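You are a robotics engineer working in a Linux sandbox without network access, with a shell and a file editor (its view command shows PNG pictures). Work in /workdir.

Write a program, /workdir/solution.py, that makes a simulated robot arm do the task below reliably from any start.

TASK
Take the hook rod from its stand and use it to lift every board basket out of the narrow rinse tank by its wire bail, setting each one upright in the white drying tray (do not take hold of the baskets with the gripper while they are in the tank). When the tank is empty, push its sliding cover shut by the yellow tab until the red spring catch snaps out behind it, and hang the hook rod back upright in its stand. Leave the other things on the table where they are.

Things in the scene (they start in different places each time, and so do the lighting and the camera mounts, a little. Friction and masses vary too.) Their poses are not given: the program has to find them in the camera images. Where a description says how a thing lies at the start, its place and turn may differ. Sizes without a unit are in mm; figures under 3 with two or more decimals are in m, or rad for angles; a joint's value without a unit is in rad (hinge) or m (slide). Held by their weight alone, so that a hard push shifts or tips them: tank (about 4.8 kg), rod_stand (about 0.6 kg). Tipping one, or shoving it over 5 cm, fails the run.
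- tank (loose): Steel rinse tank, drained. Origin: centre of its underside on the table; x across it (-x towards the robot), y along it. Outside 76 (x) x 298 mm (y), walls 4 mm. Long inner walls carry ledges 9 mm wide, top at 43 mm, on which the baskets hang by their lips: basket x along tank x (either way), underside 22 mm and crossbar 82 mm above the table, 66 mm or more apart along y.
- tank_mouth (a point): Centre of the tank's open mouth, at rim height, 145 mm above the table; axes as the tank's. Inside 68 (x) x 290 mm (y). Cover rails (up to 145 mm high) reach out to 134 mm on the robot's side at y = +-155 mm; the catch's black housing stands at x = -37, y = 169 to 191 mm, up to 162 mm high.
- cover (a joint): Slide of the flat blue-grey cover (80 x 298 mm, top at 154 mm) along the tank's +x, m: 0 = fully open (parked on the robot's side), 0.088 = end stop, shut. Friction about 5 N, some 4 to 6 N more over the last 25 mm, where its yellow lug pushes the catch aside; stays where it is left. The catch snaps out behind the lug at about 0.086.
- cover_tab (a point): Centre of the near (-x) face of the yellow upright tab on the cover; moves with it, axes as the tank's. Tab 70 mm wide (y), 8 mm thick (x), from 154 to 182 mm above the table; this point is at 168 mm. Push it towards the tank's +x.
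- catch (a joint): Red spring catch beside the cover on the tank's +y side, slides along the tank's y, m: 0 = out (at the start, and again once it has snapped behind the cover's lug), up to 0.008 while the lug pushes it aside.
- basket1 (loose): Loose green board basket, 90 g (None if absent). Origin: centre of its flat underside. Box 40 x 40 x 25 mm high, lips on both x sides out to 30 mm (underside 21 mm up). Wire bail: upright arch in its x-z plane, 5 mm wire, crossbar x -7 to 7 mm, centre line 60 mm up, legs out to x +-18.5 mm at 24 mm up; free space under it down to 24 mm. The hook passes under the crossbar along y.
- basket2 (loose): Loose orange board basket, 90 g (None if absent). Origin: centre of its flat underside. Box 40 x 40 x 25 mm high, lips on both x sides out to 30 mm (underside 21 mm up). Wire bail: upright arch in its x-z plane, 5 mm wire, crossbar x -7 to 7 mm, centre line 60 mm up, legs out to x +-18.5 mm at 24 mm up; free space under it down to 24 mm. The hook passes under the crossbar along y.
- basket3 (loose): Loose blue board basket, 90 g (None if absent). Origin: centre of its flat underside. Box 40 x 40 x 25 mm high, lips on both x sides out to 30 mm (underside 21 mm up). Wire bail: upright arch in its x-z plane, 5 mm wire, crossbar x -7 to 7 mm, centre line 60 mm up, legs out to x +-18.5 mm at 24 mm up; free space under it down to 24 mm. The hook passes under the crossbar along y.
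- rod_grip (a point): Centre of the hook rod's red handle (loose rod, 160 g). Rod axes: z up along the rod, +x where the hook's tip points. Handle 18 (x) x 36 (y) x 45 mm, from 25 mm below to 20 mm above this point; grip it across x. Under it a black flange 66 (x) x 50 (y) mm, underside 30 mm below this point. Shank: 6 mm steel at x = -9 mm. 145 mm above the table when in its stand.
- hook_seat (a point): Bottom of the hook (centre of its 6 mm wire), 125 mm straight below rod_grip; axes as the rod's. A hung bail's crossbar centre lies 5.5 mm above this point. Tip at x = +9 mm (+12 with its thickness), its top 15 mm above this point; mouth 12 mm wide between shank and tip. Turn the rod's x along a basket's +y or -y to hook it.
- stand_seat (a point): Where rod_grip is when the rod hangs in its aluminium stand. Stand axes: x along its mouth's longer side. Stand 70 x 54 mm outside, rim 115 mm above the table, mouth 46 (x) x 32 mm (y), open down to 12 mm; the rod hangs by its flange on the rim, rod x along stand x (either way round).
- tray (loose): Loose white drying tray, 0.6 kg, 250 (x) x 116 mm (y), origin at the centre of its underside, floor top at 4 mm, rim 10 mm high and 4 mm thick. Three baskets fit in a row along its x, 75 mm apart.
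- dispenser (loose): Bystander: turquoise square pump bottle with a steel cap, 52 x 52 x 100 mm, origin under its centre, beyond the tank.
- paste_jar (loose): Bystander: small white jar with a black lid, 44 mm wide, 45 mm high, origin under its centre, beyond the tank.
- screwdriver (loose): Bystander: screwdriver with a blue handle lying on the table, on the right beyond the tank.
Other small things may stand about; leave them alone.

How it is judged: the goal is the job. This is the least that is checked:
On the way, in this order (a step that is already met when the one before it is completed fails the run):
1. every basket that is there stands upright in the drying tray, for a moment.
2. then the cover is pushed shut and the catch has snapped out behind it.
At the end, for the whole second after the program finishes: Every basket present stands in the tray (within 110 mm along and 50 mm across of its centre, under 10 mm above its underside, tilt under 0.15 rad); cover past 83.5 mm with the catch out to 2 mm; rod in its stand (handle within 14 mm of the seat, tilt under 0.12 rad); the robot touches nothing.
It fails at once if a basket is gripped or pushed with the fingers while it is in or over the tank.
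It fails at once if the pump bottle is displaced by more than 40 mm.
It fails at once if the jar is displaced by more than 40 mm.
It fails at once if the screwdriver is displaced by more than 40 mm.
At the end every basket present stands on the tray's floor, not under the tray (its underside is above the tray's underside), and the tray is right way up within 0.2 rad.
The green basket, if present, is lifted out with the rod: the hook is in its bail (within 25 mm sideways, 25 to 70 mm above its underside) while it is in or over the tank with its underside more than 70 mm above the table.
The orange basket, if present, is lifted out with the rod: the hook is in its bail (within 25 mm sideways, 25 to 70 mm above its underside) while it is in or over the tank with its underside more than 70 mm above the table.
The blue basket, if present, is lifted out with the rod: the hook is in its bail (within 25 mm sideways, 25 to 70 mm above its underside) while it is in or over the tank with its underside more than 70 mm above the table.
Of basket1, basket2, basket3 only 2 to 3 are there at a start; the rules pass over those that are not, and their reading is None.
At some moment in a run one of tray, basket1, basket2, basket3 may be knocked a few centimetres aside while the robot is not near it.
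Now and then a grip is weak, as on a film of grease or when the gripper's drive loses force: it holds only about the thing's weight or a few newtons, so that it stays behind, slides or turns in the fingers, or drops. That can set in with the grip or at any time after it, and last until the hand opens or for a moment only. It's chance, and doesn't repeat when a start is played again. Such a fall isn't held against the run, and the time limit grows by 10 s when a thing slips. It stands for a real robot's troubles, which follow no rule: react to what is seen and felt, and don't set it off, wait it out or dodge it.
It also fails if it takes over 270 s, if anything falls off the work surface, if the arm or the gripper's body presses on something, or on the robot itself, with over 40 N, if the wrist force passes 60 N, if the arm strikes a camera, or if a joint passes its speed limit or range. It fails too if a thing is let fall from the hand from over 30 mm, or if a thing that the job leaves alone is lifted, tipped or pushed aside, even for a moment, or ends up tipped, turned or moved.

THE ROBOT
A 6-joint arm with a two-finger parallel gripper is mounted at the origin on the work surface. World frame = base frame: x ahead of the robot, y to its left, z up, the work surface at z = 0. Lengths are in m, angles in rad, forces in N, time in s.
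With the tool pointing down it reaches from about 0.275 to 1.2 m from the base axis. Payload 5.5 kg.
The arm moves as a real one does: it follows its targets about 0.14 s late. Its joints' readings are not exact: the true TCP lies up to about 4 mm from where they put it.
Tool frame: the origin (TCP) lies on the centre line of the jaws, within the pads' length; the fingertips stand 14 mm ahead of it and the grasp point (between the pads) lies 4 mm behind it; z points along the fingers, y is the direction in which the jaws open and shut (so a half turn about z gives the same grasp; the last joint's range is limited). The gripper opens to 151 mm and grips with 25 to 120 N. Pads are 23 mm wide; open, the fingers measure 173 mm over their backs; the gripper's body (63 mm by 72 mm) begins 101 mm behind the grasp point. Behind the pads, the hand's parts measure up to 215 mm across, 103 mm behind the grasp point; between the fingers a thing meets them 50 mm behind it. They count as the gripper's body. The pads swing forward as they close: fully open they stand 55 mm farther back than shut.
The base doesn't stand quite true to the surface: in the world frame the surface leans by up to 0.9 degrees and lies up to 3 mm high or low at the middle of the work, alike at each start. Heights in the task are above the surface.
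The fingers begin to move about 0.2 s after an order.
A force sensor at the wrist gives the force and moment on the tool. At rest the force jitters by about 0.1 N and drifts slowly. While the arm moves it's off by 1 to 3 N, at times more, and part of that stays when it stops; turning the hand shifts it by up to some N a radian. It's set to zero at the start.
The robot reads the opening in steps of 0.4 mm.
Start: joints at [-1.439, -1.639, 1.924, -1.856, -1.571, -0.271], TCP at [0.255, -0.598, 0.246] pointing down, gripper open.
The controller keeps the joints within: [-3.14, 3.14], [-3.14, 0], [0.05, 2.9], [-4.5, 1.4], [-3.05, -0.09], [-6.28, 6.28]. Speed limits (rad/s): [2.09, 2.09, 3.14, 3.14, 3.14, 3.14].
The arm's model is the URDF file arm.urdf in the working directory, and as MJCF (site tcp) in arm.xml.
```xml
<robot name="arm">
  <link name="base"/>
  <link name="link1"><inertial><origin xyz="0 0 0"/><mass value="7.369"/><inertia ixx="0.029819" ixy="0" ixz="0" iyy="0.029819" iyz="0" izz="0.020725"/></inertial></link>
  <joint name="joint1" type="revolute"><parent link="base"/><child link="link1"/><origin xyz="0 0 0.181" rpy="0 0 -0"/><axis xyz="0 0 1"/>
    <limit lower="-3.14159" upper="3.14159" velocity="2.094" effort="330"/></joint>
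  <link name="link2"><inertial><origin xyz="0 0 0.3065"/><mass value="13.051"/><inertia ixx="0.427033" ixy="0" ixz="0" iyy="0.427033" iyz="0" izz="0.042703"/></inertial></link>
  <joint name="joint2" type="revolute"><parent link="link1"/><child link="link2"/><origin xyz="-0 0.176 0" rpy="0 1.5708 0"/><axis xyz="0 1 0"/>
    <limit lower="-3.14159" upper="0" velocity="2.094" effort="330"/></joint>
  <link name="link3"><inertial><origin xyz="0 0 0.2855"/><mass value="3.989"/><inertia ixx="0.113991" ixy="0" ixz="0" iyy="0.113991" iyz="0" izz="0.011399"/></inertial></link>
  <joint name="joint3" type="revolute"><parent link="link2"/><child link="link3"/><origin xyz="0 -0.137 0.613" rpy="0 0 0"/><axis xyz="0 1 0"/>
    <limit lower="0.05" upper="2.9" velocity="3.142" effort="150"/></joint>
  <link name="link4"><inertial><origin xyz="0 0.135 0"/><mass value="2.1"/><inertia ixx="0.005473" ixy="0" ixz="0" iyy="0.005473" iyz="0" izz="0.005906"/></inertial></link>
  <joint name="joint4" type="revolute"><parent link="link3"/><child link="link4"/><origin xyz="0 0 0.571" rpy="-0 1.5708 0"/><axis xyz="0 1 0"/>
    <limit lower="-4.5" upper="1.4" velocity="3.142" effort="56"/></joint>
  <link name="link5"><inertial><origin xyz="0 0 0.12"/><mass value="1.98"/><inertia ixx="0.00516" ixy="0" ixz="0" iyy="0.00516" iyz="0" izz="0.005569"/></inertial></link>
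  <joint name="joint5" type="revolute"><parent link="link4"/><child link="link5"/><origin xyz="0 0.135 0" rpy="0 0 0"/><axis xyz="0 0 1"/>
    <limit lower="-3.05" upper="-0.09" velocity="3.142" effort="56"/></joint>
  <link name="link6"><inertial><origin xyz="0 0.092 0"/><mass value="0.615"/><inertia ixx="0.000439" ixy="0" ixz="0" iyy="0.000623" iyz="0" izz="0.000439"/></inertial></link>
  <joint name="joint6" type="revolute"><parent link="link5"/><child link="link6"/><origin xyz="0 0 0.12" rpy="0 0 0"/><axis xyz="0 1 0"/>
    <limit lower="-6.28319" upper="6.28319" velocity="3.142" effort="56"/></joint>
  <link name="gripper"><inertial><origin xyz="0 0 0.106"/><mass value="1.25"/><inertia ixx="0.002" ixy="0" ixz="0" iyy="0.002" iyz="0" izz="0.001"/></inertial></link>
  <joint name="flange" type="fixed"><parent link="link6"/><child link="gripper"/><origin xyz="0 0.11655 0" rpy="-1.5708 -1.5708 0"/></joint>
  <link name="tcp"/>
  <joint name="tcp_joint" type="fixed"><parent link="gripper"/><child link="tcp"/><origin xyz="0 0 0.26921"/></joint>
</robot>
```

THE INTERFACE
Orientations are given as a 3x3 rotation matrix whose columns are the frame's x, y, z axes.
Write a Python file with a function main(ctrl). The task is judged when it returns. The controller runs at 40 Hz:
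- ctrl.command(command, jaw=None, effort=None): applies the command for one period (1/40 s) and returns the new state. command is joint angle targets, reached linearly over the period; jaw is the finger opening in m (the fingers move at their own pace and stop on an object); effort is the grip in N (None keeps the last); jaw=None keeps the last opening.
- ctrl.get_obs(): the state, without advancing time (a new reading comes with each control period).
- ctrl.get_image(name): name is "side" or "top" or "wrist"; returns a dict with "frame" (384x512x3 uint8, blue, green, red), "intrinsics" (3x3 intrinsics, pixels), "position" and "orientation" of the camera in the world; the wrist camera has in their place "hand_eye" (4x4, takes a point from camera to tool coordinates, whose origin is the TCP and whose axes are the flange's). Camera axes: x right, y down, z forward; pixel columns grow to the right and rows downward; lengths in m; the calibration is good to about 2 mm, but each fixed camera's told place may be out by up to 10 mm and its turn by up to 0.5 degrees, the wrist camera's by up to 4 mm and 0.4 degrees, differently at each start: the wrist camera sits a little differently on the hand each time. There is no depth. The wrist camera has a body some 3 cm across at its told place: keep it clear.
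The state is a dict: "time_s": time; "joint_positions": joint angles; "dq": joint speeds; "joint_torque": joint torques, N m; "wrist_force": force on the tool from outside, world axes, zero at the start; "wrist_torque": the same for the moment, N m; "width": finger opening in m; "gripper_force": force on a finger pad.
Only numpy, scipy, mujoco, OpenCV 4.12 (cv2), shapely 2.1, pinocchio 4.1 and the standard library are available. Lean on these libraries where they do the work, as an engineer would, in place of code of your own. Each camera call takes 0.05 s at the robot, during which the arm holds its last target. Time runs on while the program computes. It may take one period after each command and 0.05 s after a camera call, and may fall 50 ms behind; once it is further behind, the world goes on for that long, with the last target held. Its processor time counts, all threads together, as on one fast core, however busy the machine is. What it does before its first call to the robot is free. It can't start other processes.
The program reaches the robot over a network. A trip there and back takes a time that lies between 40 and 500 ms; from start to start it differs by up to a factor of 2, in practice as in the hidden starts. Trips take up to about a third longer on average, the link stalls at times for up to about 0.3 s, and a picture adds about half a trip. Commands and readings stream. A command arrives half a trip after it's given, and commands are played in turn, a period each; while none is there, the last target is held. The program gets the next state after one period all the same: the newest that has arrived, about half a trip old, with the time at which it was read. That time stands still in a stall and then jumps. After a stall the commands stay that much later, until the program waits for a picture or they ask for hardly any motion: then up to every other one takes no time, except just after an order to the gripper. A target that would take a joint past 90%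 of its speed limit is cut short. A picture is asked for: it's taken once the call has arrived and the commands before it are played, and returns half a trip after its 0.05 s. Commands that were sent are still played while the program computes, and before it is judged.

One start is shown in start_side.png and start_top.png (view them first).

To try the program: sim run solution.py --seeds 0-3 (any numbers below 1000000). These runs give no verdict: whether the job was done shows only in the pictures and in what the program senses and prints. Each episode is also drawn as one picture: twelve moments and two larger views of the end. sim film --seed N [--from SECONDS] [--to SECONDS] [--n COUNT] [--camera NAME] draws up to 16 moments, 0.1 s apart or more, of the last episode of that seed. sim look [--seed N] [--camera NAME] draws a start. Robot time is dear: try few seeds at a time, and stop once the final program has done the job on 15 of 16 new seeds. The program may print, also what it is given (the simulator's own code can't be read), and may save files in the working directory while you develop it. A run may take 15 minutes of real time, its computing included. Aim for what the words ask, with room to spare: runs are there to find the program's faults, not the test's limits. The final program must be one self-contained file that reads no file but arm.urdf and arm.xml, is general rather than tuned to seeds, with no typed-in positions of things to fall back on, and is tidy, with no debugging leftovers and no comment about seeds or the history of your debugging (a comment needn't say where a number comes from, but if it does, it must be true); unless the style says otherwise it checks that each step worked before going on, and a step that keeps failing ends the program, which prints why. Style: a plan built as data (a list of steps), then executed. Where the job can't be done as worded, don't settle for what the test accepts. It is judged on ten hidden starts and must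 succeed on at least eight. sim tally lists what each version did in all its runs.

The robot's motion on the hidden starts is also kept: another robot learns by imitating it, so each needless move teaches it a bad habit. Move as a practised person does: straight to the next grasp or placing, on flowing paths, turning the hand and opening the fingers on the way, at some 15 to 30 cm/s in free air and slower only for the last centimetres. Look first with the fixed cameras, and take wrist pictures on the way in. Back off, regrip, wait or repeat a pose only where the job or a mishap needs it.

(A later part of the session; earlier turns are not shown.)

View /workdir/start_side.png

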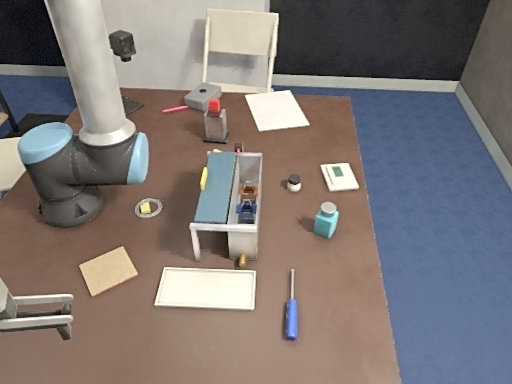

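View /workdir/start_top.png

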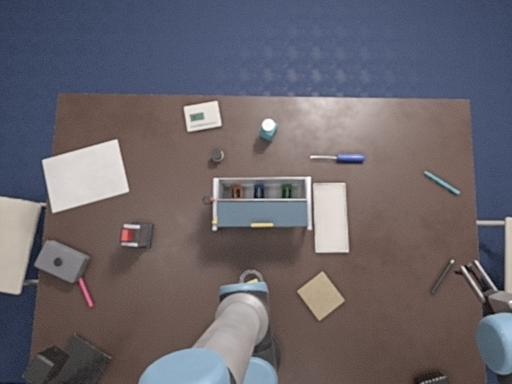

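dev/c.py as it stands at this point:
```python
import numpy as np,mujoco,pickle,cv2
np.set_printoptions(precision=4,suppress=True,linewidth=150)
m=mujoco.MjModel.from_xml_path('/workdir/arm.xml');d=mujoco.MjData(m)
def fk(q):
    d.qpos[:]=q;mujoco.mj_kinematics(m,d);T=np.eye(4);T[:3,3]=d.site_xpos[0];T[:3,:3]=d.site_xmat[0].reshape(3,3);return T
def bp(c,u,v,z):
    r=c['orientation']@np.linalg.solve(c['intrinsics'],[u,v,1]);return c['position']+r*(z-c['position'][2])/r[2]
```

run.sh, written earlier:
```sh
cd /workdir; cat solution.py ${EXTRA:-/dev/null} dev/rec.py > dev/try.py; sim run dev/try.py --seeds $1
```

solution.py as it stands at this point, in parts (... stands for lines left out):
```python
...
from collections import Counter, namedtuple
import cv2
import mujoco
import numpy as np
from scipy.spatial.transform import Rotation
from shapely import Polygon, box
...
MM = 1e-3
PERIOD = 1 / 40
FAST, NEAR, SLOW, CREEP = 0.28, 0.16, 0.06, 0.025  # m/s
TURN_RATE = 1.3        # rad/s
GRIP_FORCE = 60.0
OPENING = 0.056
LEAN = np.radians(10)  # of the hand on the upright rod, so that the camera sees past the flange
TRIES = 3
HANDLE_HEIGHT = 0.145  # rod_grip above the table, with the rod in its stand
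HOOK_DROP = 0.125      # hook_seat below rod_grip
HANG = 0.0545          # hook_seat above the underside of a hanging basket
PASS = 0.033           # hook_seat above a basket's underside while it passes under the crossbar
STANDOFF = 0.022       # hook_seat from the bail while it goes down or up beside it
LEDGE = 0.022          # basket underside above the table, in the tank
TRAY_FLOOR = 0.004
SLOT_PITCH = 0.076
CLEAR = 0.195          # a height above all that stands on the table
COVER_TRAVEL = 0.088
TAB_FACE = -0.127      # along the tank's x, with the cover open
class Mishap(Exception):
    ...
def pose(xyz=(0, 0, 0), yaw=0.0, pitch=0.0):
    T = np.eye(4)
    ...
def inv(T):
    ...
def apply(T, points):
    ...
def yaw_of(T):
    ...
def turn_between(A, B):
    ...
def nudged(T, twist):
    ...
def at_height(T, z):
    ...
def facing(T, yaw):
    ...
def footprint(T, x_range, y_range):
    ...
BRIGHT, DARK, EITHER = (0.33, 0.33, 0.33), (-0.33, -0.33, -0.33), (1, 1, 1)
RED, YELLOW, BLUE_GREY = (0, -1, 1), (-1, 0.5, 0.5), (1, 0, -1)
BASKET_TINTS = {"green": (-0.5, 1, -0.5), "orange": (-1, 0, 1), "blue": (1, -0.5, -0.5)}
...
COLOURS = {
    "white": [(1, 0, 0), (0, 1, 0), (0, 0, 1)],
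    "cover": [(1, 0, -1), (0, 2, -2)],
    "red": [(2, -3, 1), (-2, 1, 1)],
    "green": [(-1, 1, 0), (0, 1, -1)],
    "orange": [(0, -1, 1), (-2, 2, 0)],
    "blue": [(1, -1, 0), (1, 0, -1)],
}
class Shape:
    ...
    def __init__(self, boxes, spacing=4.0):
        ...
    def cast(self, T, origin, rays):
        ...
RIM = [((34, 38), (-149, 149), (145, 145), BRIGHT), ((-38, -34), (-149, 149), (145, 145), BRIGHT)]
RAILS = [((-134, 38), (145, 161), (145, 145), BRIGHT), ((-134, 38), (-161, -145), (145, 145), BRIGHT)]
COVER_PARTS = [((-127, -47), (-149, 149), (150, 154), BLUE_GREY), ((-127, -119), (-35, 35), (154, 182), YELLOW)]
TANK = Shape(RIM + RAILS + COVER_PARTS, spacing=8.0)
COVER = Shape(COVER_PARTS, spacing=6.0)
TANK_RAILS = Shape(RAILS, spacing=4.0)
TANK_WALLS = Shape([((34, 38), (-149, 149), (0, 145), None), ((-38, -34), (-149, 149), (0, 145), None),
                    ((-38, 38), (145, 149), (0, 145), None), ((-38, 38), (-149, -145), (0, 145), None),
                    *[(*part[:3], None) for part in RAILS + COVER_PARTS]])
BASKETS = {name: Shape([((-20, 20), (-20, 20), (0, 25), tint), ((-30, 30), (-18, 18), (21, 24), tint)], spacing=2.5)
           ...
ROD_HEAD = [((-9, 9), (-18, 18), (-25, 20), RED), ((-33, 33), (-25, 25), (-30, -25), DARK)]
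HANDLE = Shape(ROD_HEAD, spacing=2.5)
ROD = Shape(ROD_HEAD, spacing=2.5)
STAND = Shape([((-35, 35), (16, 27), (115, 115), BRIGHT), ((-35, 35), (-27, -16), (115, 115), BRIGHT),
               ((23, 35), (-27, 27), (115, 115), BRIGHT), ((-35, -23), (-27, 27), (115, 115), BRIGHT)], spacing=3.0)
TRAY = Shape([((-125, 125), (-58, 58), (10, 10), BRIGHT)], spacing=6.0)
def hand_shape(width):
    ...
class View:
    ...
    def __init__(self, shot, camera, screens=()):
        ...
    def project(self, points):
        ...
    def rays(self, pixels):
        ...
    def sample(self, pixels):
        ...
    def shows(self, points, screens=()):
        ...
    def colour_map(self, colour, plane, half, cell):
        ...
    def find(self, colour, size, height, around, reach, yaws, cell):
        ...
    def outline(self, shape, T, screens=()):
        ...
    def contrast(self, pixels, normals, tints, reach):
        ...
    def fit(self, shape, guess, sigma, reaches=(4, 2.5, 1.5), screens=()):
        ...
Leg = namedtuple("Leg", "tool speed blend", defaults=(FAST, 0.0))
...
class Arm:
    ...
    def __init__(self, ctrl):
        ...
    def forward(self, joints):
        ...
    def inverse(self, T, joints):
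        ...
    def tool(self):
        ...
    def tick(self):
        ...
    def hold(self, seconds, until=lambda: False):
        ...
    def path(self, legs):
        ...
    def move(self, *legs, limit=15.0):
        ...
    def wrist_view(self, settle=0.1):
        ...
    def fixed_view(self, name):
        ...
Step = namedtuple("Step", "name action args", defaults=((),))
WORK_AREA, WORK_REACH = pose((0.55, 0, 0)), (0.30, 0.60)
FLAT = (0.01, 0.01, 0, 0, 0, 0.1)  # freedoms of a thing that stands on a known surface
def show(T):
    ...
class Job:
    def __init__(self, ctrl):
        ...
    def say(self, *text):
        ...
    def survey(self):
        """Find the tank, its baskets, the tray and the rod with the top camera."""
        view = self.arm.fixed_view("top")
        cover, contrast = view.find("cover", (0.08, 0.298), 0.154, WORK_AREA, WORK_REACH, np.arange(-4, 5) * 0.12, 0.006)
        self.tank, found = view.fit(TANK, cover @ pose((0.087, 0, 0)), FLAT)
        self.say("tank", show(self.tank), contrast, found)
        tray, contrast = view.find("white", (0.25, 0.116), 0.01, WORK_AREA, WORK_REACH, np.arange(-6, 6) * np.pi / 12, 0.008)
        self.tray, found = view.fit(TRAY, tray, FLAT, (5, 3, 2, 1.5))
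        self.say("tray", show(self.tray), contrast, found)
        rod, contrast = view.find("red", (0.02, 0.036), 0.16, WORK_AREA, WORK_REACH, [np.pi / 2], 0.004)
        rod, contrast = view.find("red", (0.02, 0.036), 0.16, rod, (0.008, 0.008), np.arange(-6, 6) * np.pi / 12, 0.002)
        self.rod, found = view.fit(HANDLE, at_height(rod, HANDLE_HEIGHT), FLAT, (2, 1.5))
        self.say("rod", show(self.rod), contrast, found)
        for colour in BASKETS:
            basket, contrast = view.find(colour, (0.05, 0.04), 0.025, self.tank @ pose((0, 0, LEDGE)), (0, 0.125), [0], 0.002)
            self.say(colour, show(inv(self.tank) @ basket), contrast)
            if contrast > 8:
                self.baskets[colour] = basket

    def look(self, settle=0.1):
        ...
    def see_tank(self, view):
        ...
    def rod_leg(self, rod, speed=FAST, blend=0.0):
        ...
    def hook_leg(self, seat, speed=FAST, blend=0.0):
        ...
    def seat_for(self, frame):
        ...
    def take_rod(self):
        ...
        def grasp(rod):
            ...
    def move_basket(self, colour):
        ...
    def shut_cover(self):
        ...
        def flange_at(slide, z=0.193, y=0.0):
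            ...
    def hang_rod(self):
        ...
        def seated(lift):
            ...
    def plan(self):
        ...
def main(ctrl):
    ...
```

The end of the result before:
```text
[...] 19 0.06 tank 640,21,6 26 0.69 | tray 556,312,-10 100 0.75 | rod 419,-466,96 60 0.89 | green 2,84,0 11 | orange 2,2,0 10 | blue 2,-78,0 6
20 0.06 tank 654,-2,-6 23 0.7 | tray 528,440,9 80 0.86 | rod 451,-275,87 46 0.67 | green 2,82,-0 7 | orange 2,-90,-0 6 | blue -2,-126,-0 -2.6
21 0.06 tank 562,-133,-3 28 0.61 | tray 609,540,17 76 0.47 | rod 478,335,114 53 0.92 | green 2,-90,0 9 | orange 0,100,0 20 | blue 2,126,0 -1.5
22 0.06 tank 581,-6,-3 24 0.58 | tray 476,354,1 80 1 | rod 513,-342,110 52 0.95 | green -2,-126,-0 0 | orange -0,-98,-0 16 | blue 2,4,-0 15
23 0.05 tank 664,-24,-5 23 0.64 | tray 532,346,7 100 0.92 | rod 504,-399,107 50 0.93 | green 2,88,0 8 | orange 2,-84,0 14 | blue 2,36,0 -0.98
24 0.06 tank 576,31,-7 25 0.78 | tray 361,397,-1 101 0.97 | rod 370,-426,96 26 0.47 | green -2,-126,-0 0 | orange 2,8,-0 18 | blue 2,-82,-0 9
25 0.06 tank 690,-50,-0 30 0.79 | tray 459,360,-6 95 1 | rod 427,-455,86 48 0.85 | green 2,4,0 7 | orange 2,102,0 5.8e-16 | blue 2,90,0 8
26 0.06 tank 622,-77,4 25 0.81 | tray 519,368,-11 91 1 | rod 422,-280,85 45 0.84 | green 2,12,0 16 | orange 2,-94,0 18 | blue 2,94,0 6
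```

```bash
cd /workdir; sed -i 's/contrast > 8/contrast > 3.5/' solution.py; bash dev/run.sh 0
```

```text
seed 0: ran (49.31 s, 0.05 s of it while the program computed)
  peaks (forces smoothed over 0.04 s; joint_speed as a share of its limit): {'wrist_N': 9.38, 'joint_speed': 0.33}
  printed:
       0.0 s  tank [559.5, -96.3, 0.0, -0.0, -0.0, -8.6] 28.77609634399414 0.877030162412993
       0.0 s  tray [469.5, -341.6, 0.0, -0.0, -0.0, -11.4] 83.84269714355469 0.9666666666666667
       0.0 s  rod [477.2, 287.1, 145.0, 0.0, 0.0, 75.7] 55.02573013305664 0.9060150375939849
       0.0 s  green [2.0, 4.0, 22.0, 0.0, 0.0, 0.0] 10.129110336303711
       0.0 s  orange [2.0, -96.0, 22.0, 0.0, 0.0, 0.0] 19.48847770690918
       0.0 s  blue [2.0, 104.0, 22.0, 0.0, 0.0, 0.0] 7.977184295654297
       0.0 s  take the rod
       4.1 s  rod [470.0, 286.2, 146.9, 0.0, 0.0, 75.8] 72.91160583496094 0.9265536723163842
       7.0 s  grip [-2.9, -0.3, 0.0, -0.0, -0.0, 0.5] 0.9444444444444444
       7.0 s  stand [470.3, 285.2, 4.5, 0.0, -0.0, 164.4] 0.95625
       7.0 s  shank [np.float64(4.312028995726038), np.float64(22.479275767943438)]
       7.0 s  move the blue basket
       8.7 s  in hand [-0.1, 0.1, 0.2, -0.0, -0.0, 0.0] 0.8461538461538461
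       8.7 s  tank [554.8, -125.3, 4.5, -0.1, -0.0, -7.9] 0.7414448669201521
       8.7 s  green [-2.4, 32.9, 22.0, -0.0, -0.0, -0.3] 9.34176254272461 0.8653846153846154
       8.7 s  orange [-1.6, -65.7, 22.0, 0.0, -0.0, 0.0] 11.716322898864746 0.8269230769230769
       8.7 s  blue [-2.1, 129.9, 22.0, -0.0, -0.0, -0.6] 8.27927017211914 0.9722222222222222
      13.7 s  in hand [-0.1, 0.2, 0.3, -0.0, -0.0, 0.0] 0.9887640449438202
      13.7 s  tray [473.5, -342.4, 4.7, -0.1, -0.0, -11.4] [471.5, -342.0, 5.0, -0.1, -0.0, -11.3] 73.2385482788086 1.0
      17.2 s  in hand [-0.0, 0.2, 0.4, -0.0, -0.0, -0.0] 0.9555555555555556
      17.2 s  move the green basket
      18.9 s  in hand [-0.2, 0.5, 0.8, -0.0, -0.0, 0.0] 0.9777777777777777
      18.9 s  tank [557.8, -95.0, 3.9, 0.0, 0.0, -8.0] 0.9377431906614786
      18.9 s  green [-2.0, 4.7, 22.0, 0.0, 0.0, -0.6] 9.863139152526855 0.8484848484848485
      18.9 s  orange [-1.5, -95.5, 22.0, -0.0, -0.0, -0.2] 12.407155990600586 1.0
      18.9 s  blue [-0.0, -41.6, 22.0, -0.0, -0.0, -0.0] 0.5633950233459473 0.0
      23.6 s  in hand [-0.1, 0.3, 0.4, -0.0, -0.0, 0.0] 0.9887640449438202
      23.6 s  tray [471.5, -342.0, 3.8, 0.0, 0.0, -11.3] [470.6, -341.7, 5.1, 0.0, 0.0, -11.3] 100.21479797363281 0.95
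      27.2 s  in hand [-0.1, 0.2, 0.3, -0.0, -0.0, 0.0] 0.9887640449438202
      27.2 s  move the orange basket
      28.8 s  in hand [-0.2, 0.4, 0.6, -0.0, -0.0, 0.0] 0.9887640449438202
      28.8 s  tank [557.7, -96.0, 5.9, 0.2, 0.1, -8.0] 0.9123505976095617
      28.8 s  green [-2.0, -103.6, 22.0, 0.0, 0.0, 0.0] 0.41087305545806885 0.12987012987012986
      28.8 s  orange [-1.2, -94.2, 22.0, 0.0, 0.0, 0.1] 12.167259216308594 1.0
      28.8 s  blue [2.0, -40.0, 22.0, -0.0, 0.0, 0.0] 0.5109674334526062 0.0
      33.3 s  in hand [-0.2, 0.4, 1.1, 0.0, -0.0, -0.0] 0.9550561797752809
      33.3 s  tray [407.8, -329.2, 5.3, 0.2, 0.1, -11.3] [468.6, -340.8, 5.5, 0.2, 0.1, -11.3] 92.27459716796875 0.8607594936708861
      36.7 s  in hand [-0.1, 0.3, 0.5, 0.0, 0.0, 0.0] 0.9555555555555556
      36.7 s  shut the cover
      38.7 s  in hand [-0.1, 0.8, 1.7, 0.1, 0.0, -0.0] 0.8876404494382022
      38.7 s  tank [557.2, -115.1, -0.3, 0.2, 0.1, -7.9] 0.8308270676691729
      42.9 s  in hand [-0.1, 1.2, 2.5, 0.1, 0.0, -0.0] 0.8876404494382022
      42.9 s  hang up the rod
      44.9 s  in hand [-0.0, 1.1, 2.5, 0.1, 0.0, -0.0] 0.9887640449438202
      44.9 s  stand [473.1, 287.5, 5.7, 0.0, -0.0, 164.7] 0.9875
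    saved 417085
seed 0 drawn, picture: /workdir/pics/film_4_0.png
1 run
```

View /workdir/pics/film_4_0.png

```bash
cd /workdir/dev; cat > pics.py <<'E'
import sys
from c import *
p,l,_=pickle.load(open('../data/r_%s.pkl'%sys.argv[1],'rb'))
f=[]
for i,c in enumerate(p):
    im=c['frame'].copy();cv2.putText(im,'%d %.1f'%(i,c['obs']['time_s']),(5,20),0,.6,(0,255,255),2);f.append(im)
if len(sys.argv)>2:f=[f[int(i)] for i in sys.argv[2].split(',')]
n=4 if len(f)>9 else 3
f+=[f[0]*0]*(-len(f)%n)
cv2.imwrite('../m.png',np.vstack([np.hstack(f[k:k+n]) for k in range(0,len(f),n)]))
E
python pics.py 417085 1,2,3,4,5,7,10,11,12,13,14,16
```

View /workdir/m.png

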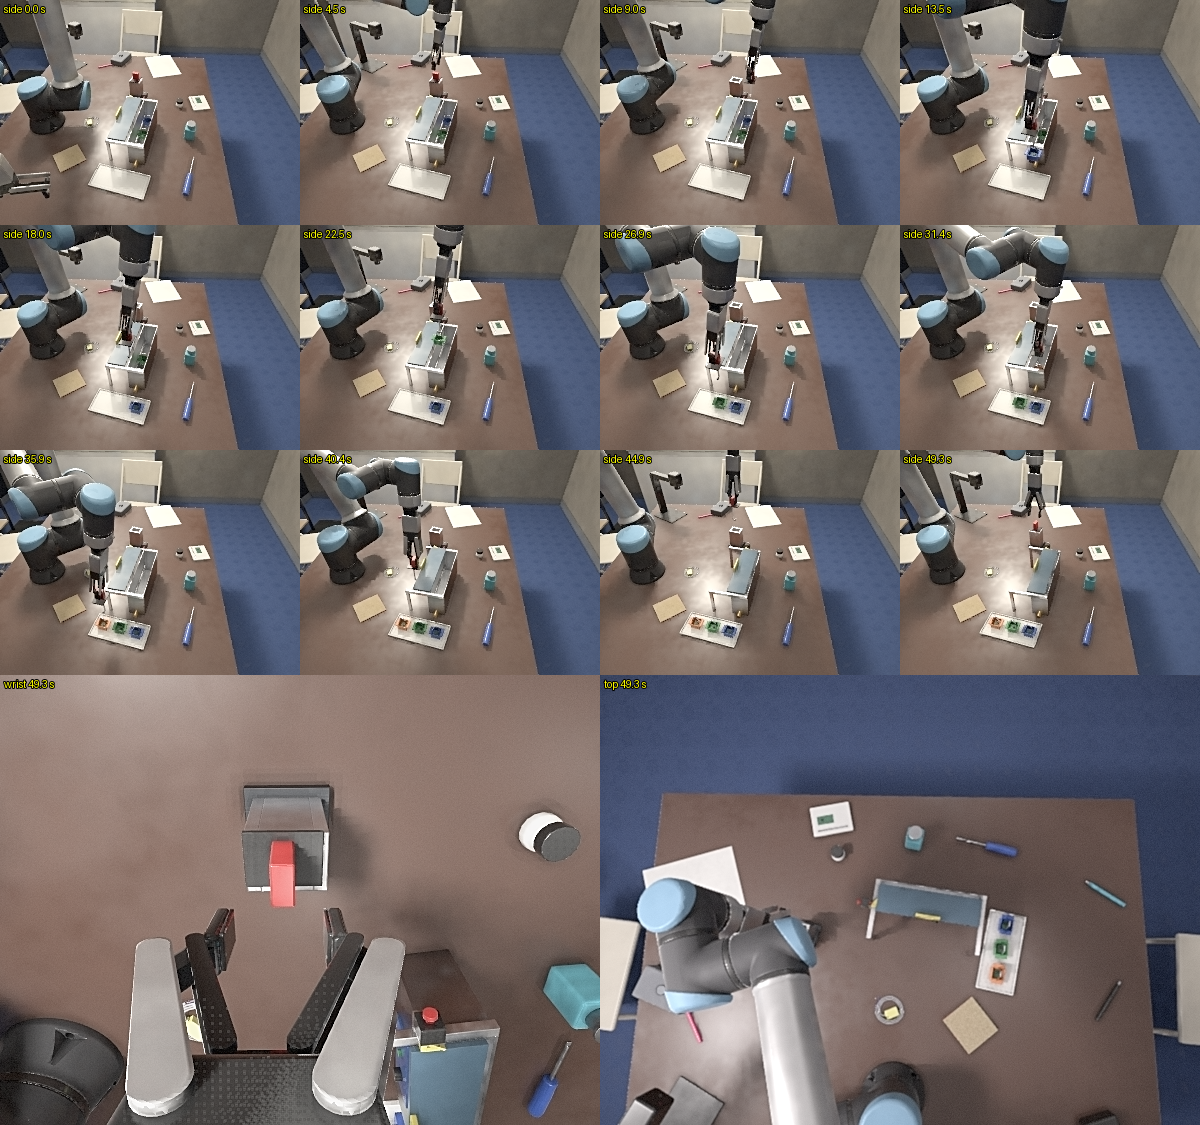

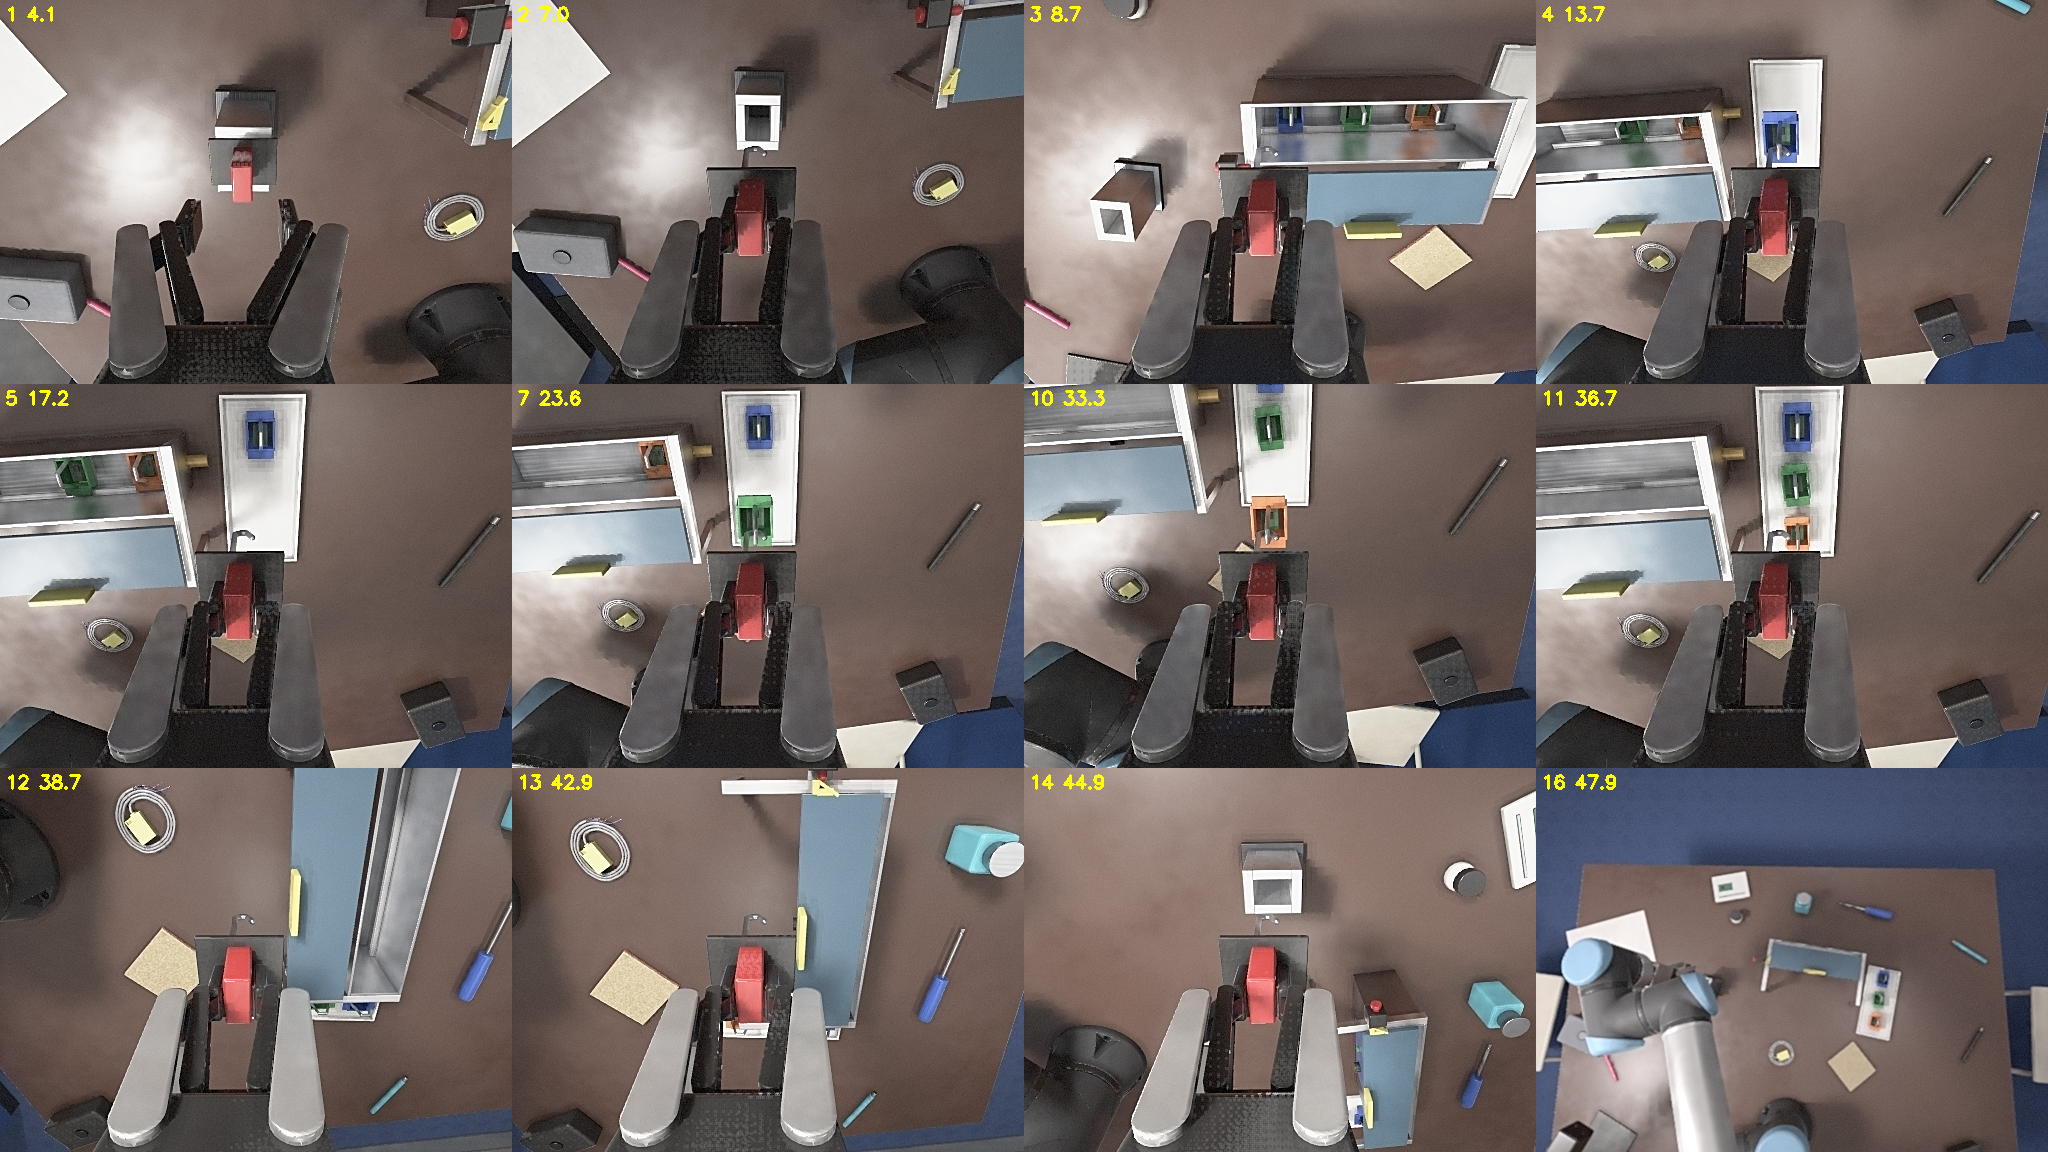

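```bash
cd /workdir/dev; python -c "
from c import *
p,l,_=pickle.load(open('../data/r_417085.pkl','rb'))
z=lambda n,x,y,w=50,h=50,s=8:cv2.resize(p[n]['frame'][y:y+h,x:x+w],None,fx=s,fy=s,interpolation=cv2.INTER_CUBIC)
cv2.imwrite('../m.png',np.vstack([np.hstack([z(i,218,130) for i in (2,3,5,12)]),np.hstack([z(13,285,0),z(13,345,0),z(14,330,222),z(7,218,110)])]))
import matplotlib
" 2>/dev/null; python -c "
from c import *
p,l,_=pickle.load(open('../data/r_417085.pkl','rb'))
u=np.array([np.cos(.1396),-np.sin(.1396),0]);o0=np.array([.5575,-.096,0])
for q,j,o in l[p[12]['tick']+35:p[13]['tick']-25:2]:
  T=fk(o['joint_positions']);print(round(o['time_s'],2),round((fk(q)[:3,3]-o0)@u*1000+160,1),round((T[:3,3]-o0)@u*1000+160,1),round(T[2,3]*1000),round(o['wrist_force']@u,1),o['wrist_force'].round(1),o['width'])
F=np.array([o['wrist_force'] for q,j,o in l]);t=np.array([o['time_s'] for q,j,o in l])
for a,b in zip(p[:-1],p[1:]):
  f=F[a['tick']:b['tick']]
  if len(f):print(round(a['obs']['time_s'],1),f.min(0).round(1),f.max(0).round(1))
"
```

View /workdir/m.png

```text
39.62 -14.2 -15.6 220 0.6 [ 0.5 -0.6 -1.7] 0.015960000000000002
39.67 -12.1 -15.6 212 -0.6 [-0.8 -1.2 -2.4] 0.015960000000000002
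39.71 -9.1 -15.5 206 0.0 [-0.2 -1.4 -2.8] 0.015960000000000002
39.77 -6.1 -15.0 200 -1.2 [-1.4 -1.4 -2.5] 0.015960000000000002
39.82 -3.1 -13.9 197 -1.6 [-1.8 -1.2 -2.4] 0.015960000000000002
39.87 -0.2 -12.0 195 -0.9 [-1.1 -1.2 -2.1] 0.015960000000000002
39.92 2.3 -9.5 194 -0.3 [-0.5 -0.9 -1.7] 0.015960000000000002
39.97 4.8 -6.7 193 -0.8 [-0.9 -1.  -1.7] 0.015960000000000002
40.02 8.3 -3.8 193 -0.4 [-0.6 -1.  -1.5] 0.015960000000000002
40.07 12.9 -1.0 193 -0.9 [-1.  -0.9 -1.7] 0.015960000000000002
40.12 17.9 1.7 193 -7.6 [-7.8 -0.6  1.3] 0.015960000000000002
40.17 22.9 4.3 193 -6.3 [-6.3  0.  -0.1] 0.015960000000000002
40.22 27.9 7.9 193 -6.5 [-6.7 -0.6 -0.2] 0.015960000000000002
40.27 32.9 12.1 193 -6.7 [-6.8 -0.6 -0.8] 0.015960000000000002
40.32 37.9 16.7 193 -6.1 [-6.3 -1.  -1.7] 0.015960000000000002
40.37 42.9 21.5 193 -6.0 [-6.3 -1.2 -1.7] 0.015960000000000002
40.42 47.9 26.3 192 -6.0 [-6.2 -1.3 -1.8] 0.015960000000000002
40.47 52.9 31.3 192 -5.4 [-5.5 -0.9 -2.2] 0.015960000000000002
40.52 57.9 36.2 192 -5.4 [-5.7 -1.4 -1.7] 0.015960000000000002
40.57 62.9 41.2 192 -5.7 [-5.9 -1.2 -2.2] 0.015960000000000002
40.62 67.9 46.2 192 -5.8 [-6.  -1.  -2.3] 0.015960000000000002
40.67 72.4 51.2 192 -5.6 [-5.9 -1.4 -2.3] 0.015960000000000002
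40.72 75.8 56.2 192 -5.7 [-6.  -1.7 -1.9] 0.015960000000000002
40.77 77.8 61.2 192 -6.1 [-6.3 -0.9 -1.5] 0.015960000000000002
40.82 79.2 65.8 192 -10.0 [-10.2  -0.7   1. ] 0.015960000000000002
40.87 80.4 69.9 192 -10.3 [-10.5  -0.1   0.5] 0.015960000000000002
40.92 81.7 73.1 192 -8.8 [-8.9 -0.3 -0. ] 0.015960000000000002
40.97 83.0 75.5 192 -8.6 [-8.8 -0.4 -0.5] 0.015960000000000002
41.02 84.2 77.4 192 -8.3 [-8.4 -0.3 -0.8] 0.015960000000000002
41.07 85.5 78.9 192 -8.8 [-8.9 -0.2 -0.6] 0.015960000000000002
41.12 86.8 80.3 192 -9.3 [-9.3  0.3 -0.6] 0.015960000000000002
41.17 88.0 81.6 192 -9.1 [-9.2  0.1 -1. ] 0.015960000000000002
41.22 89.0 82.9 192 -9.1 [-9.2 -0.1 -1. ] 0.015960000000000002
41.27 89.3 84.2 192 -8.9 [-8.9  0.1 -1.1] 0.015960000000000002
41.32 89.4 85.5 192 -8.5 [-8.5  0.1 -1.4] 0.015960000000000002
41.37 89.4 86.6 192 -8.2 [-8.3  0.1 -2. ] 0.015960000000000002
41.42 89.4 87.4 192 -7.9 [-7.9  0.  -1.5] 0.015960000000000002
41.47 89.2 87.9 192 -8.2 [-8.2  0.1 -1.1] 0.015960000000000002
41.52 88.0 88.1 192 -8.8 [-8.9  0.4 -0.8] 0.015960000000000002
41.57 84.8 88.2 192 -8.8 [-8.9  0.2 -0.6] 0.015960000000000002
41.62 80.4 88.2 192 -7.1 [-7.2  0.1 -2. ] 0.015960000000000002
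41.67 77.2 87.8 192 -1.0 [-1.1 -0.6 -2.2] 0.015960000000000002
41.72 76.0 86.6 192 1.0 [ 0.8 -1.1 -1.3] 0.015960000000000002
41.77 75.8 84.0 193 -0.4 [-0.6 -0.8 -1.2] 0.015960000000000002
41.82 75.7 80.9 193 -1.2 [-1.4 -1.4 -2. ] 0.015960000000000002
41.87 75.7 78.5 194 -1.5 [-1.6 -1.1 -1.7] 0.015960000000000002
41.92 75.5 76.9 195 -0.9 [-1.2 -2.  -2.2] 0.015960000000000002
41.97 75.4 76.1 198 -0.7 [-0.9 -1.9 -2.6] 0.015960000000000002
42.02 75.3 75.7 202 -0.3 [-0.5 -1.3 -3.1] 0.015960000000000002
42.07 75.1 75.5 207 0.1 [-0.  -0.9 -2.2] 0.015960000000000002
0.1 [-1.3 -1.8 -1.2] [1.2 1.3 1.2]
4.1 [-2.  -4.1 -2.8] [2.3 0.6 8.5]
7.0 [-1.8 -2.3 -2. ] [ 0.5  1.8 -0.7]
8.7 [-1.6 -1.6 -4.3] [0.1 1.7 0.3]
13.7 [-2.4 -1.  -3.6] [0.5 0.8 0.9]
17.2 [-2.2 -1.6 -2.5] [-0.1  1.6 -0.2]
18.9 [-2.  -1.3 -3.7] [0.3 3.7 0.2]
23.6 [-2.  -0.9 -4.5] [-0.   0.7  1.9]
27.2 [-1.7 -1.5 -2.5] [ 0.5  1.6 -0.4]
28.8 [-1.6 -1.4 -3.8] [1.1 1.7 0. ]
33.3 [-2.1 -1.  -4.6] [ 1.   0.9 -0.3]
36.7 [-2.1 -2.2 -2.4] [0.4 0.6 0.2]
38.7 [-10.8  -2.   -3.1] [0.8 0.4 1.3]
42.9 [-1.6 -3.5 -2.2] [ 0.4  2.8 -0.2]
44.9 [-1.4 -1.7 -4.1] [-0.1 -0.2  1.2]
```

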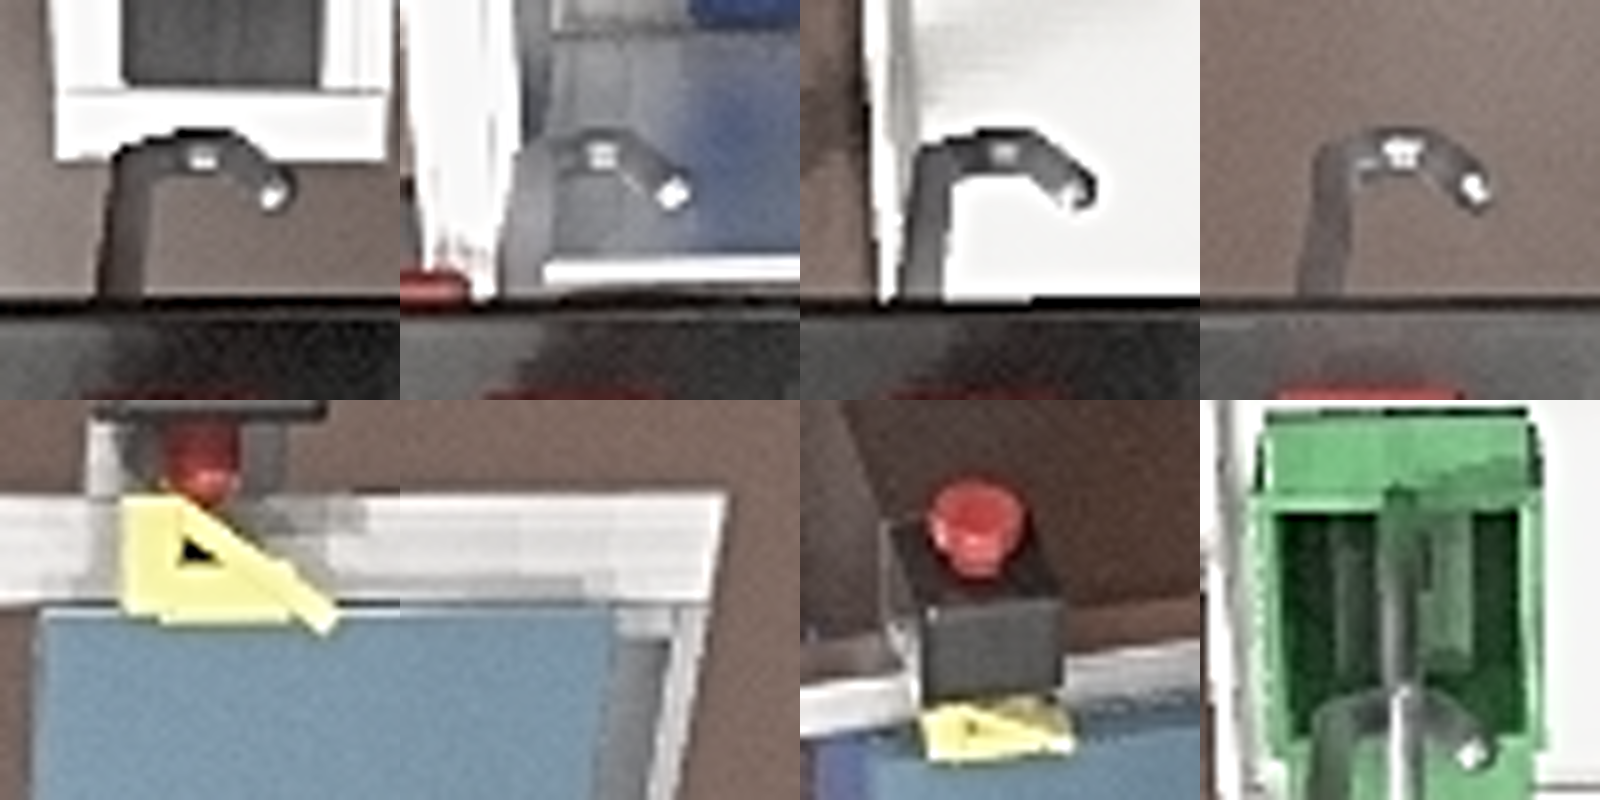

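```bash
cd /workdir/dev; cat > u.py <<'E'
import sys,os;sys.path.insert(0,'/workdir')
from c import *
from solution import *
def load(k):return pickle.load(open('/workdir/data/r_%s.pkl'%k,'rb'))
def mk(c):
    if 'hand_eye' not in c:
        C=np.eye(4);C[:3,:3]=c['orientation'];C[:3,3]=c['position'];return View(c,C)
    T=fk(c['obs']['joint_positions']);return View(c,T@c['hand_eye'],[(hand_shape(c['obs']['width']),T)])
def show(T):return np.r_[T[:3, 3] * 1000, Rotation.from_matrix(T[:3, :3]).as_euler("xyz", degrees=True)].round(1).tolist()
def rect(v,T,half,cell):
    n=np.ceil(np.asarray(half)/cell).astype(int);y,x=np.mgrid[-n[1]:n[1]+1,-n[0]:n[0]+1]*cell
    return v.sample(v.project(apply(T,np.dstack([x,y,0*x])))).clip(0,255).astype(np.uint8)
E
python -c "
from u import *
p,l,_=load(417085);T=pose((.5575,-.096,.004),-.1396)
o=[]
for i in (6,12,13):
  im=rect(mk(p[i]),T@pose((-.04,0,.15)),(.12,.2),.0004)
  for x in (-134,-127,-39,0,38):cv2.line(im,(int((x+160)/.4),0),(int((x+160)/.4),1000),(0,0,255))
  for y in (-161,161):cv2.line(im,(0,int((y+200)/.4)),(600,int((y+200)/.4)),(0,0,255))
  o.append(im)
cv2.imwrite('../m.png',np.hstack(o))"; cd ..; sim film --seed 0 --from 40.3 --to 42.2 --n 9 --camera side
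```

View /workdir/m.png

```text
picture: /workdir/pics/part_0_0.png
```

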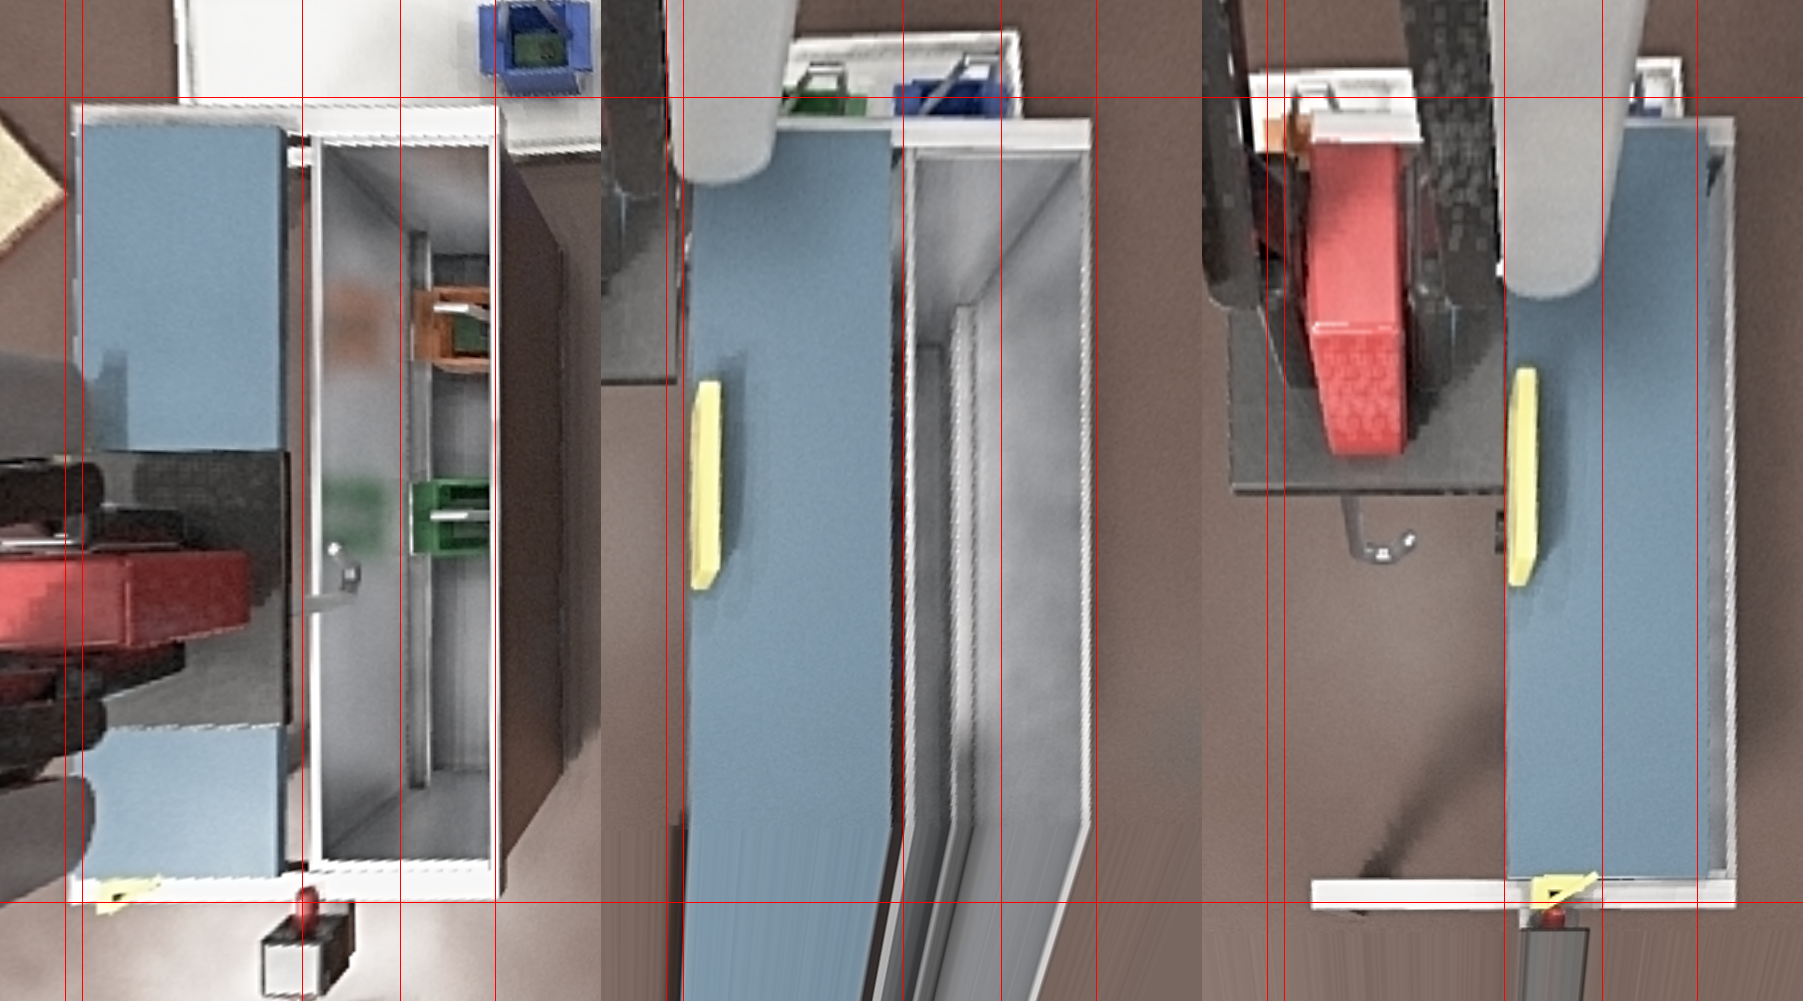

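View /workdir/pics/part_0_0.png

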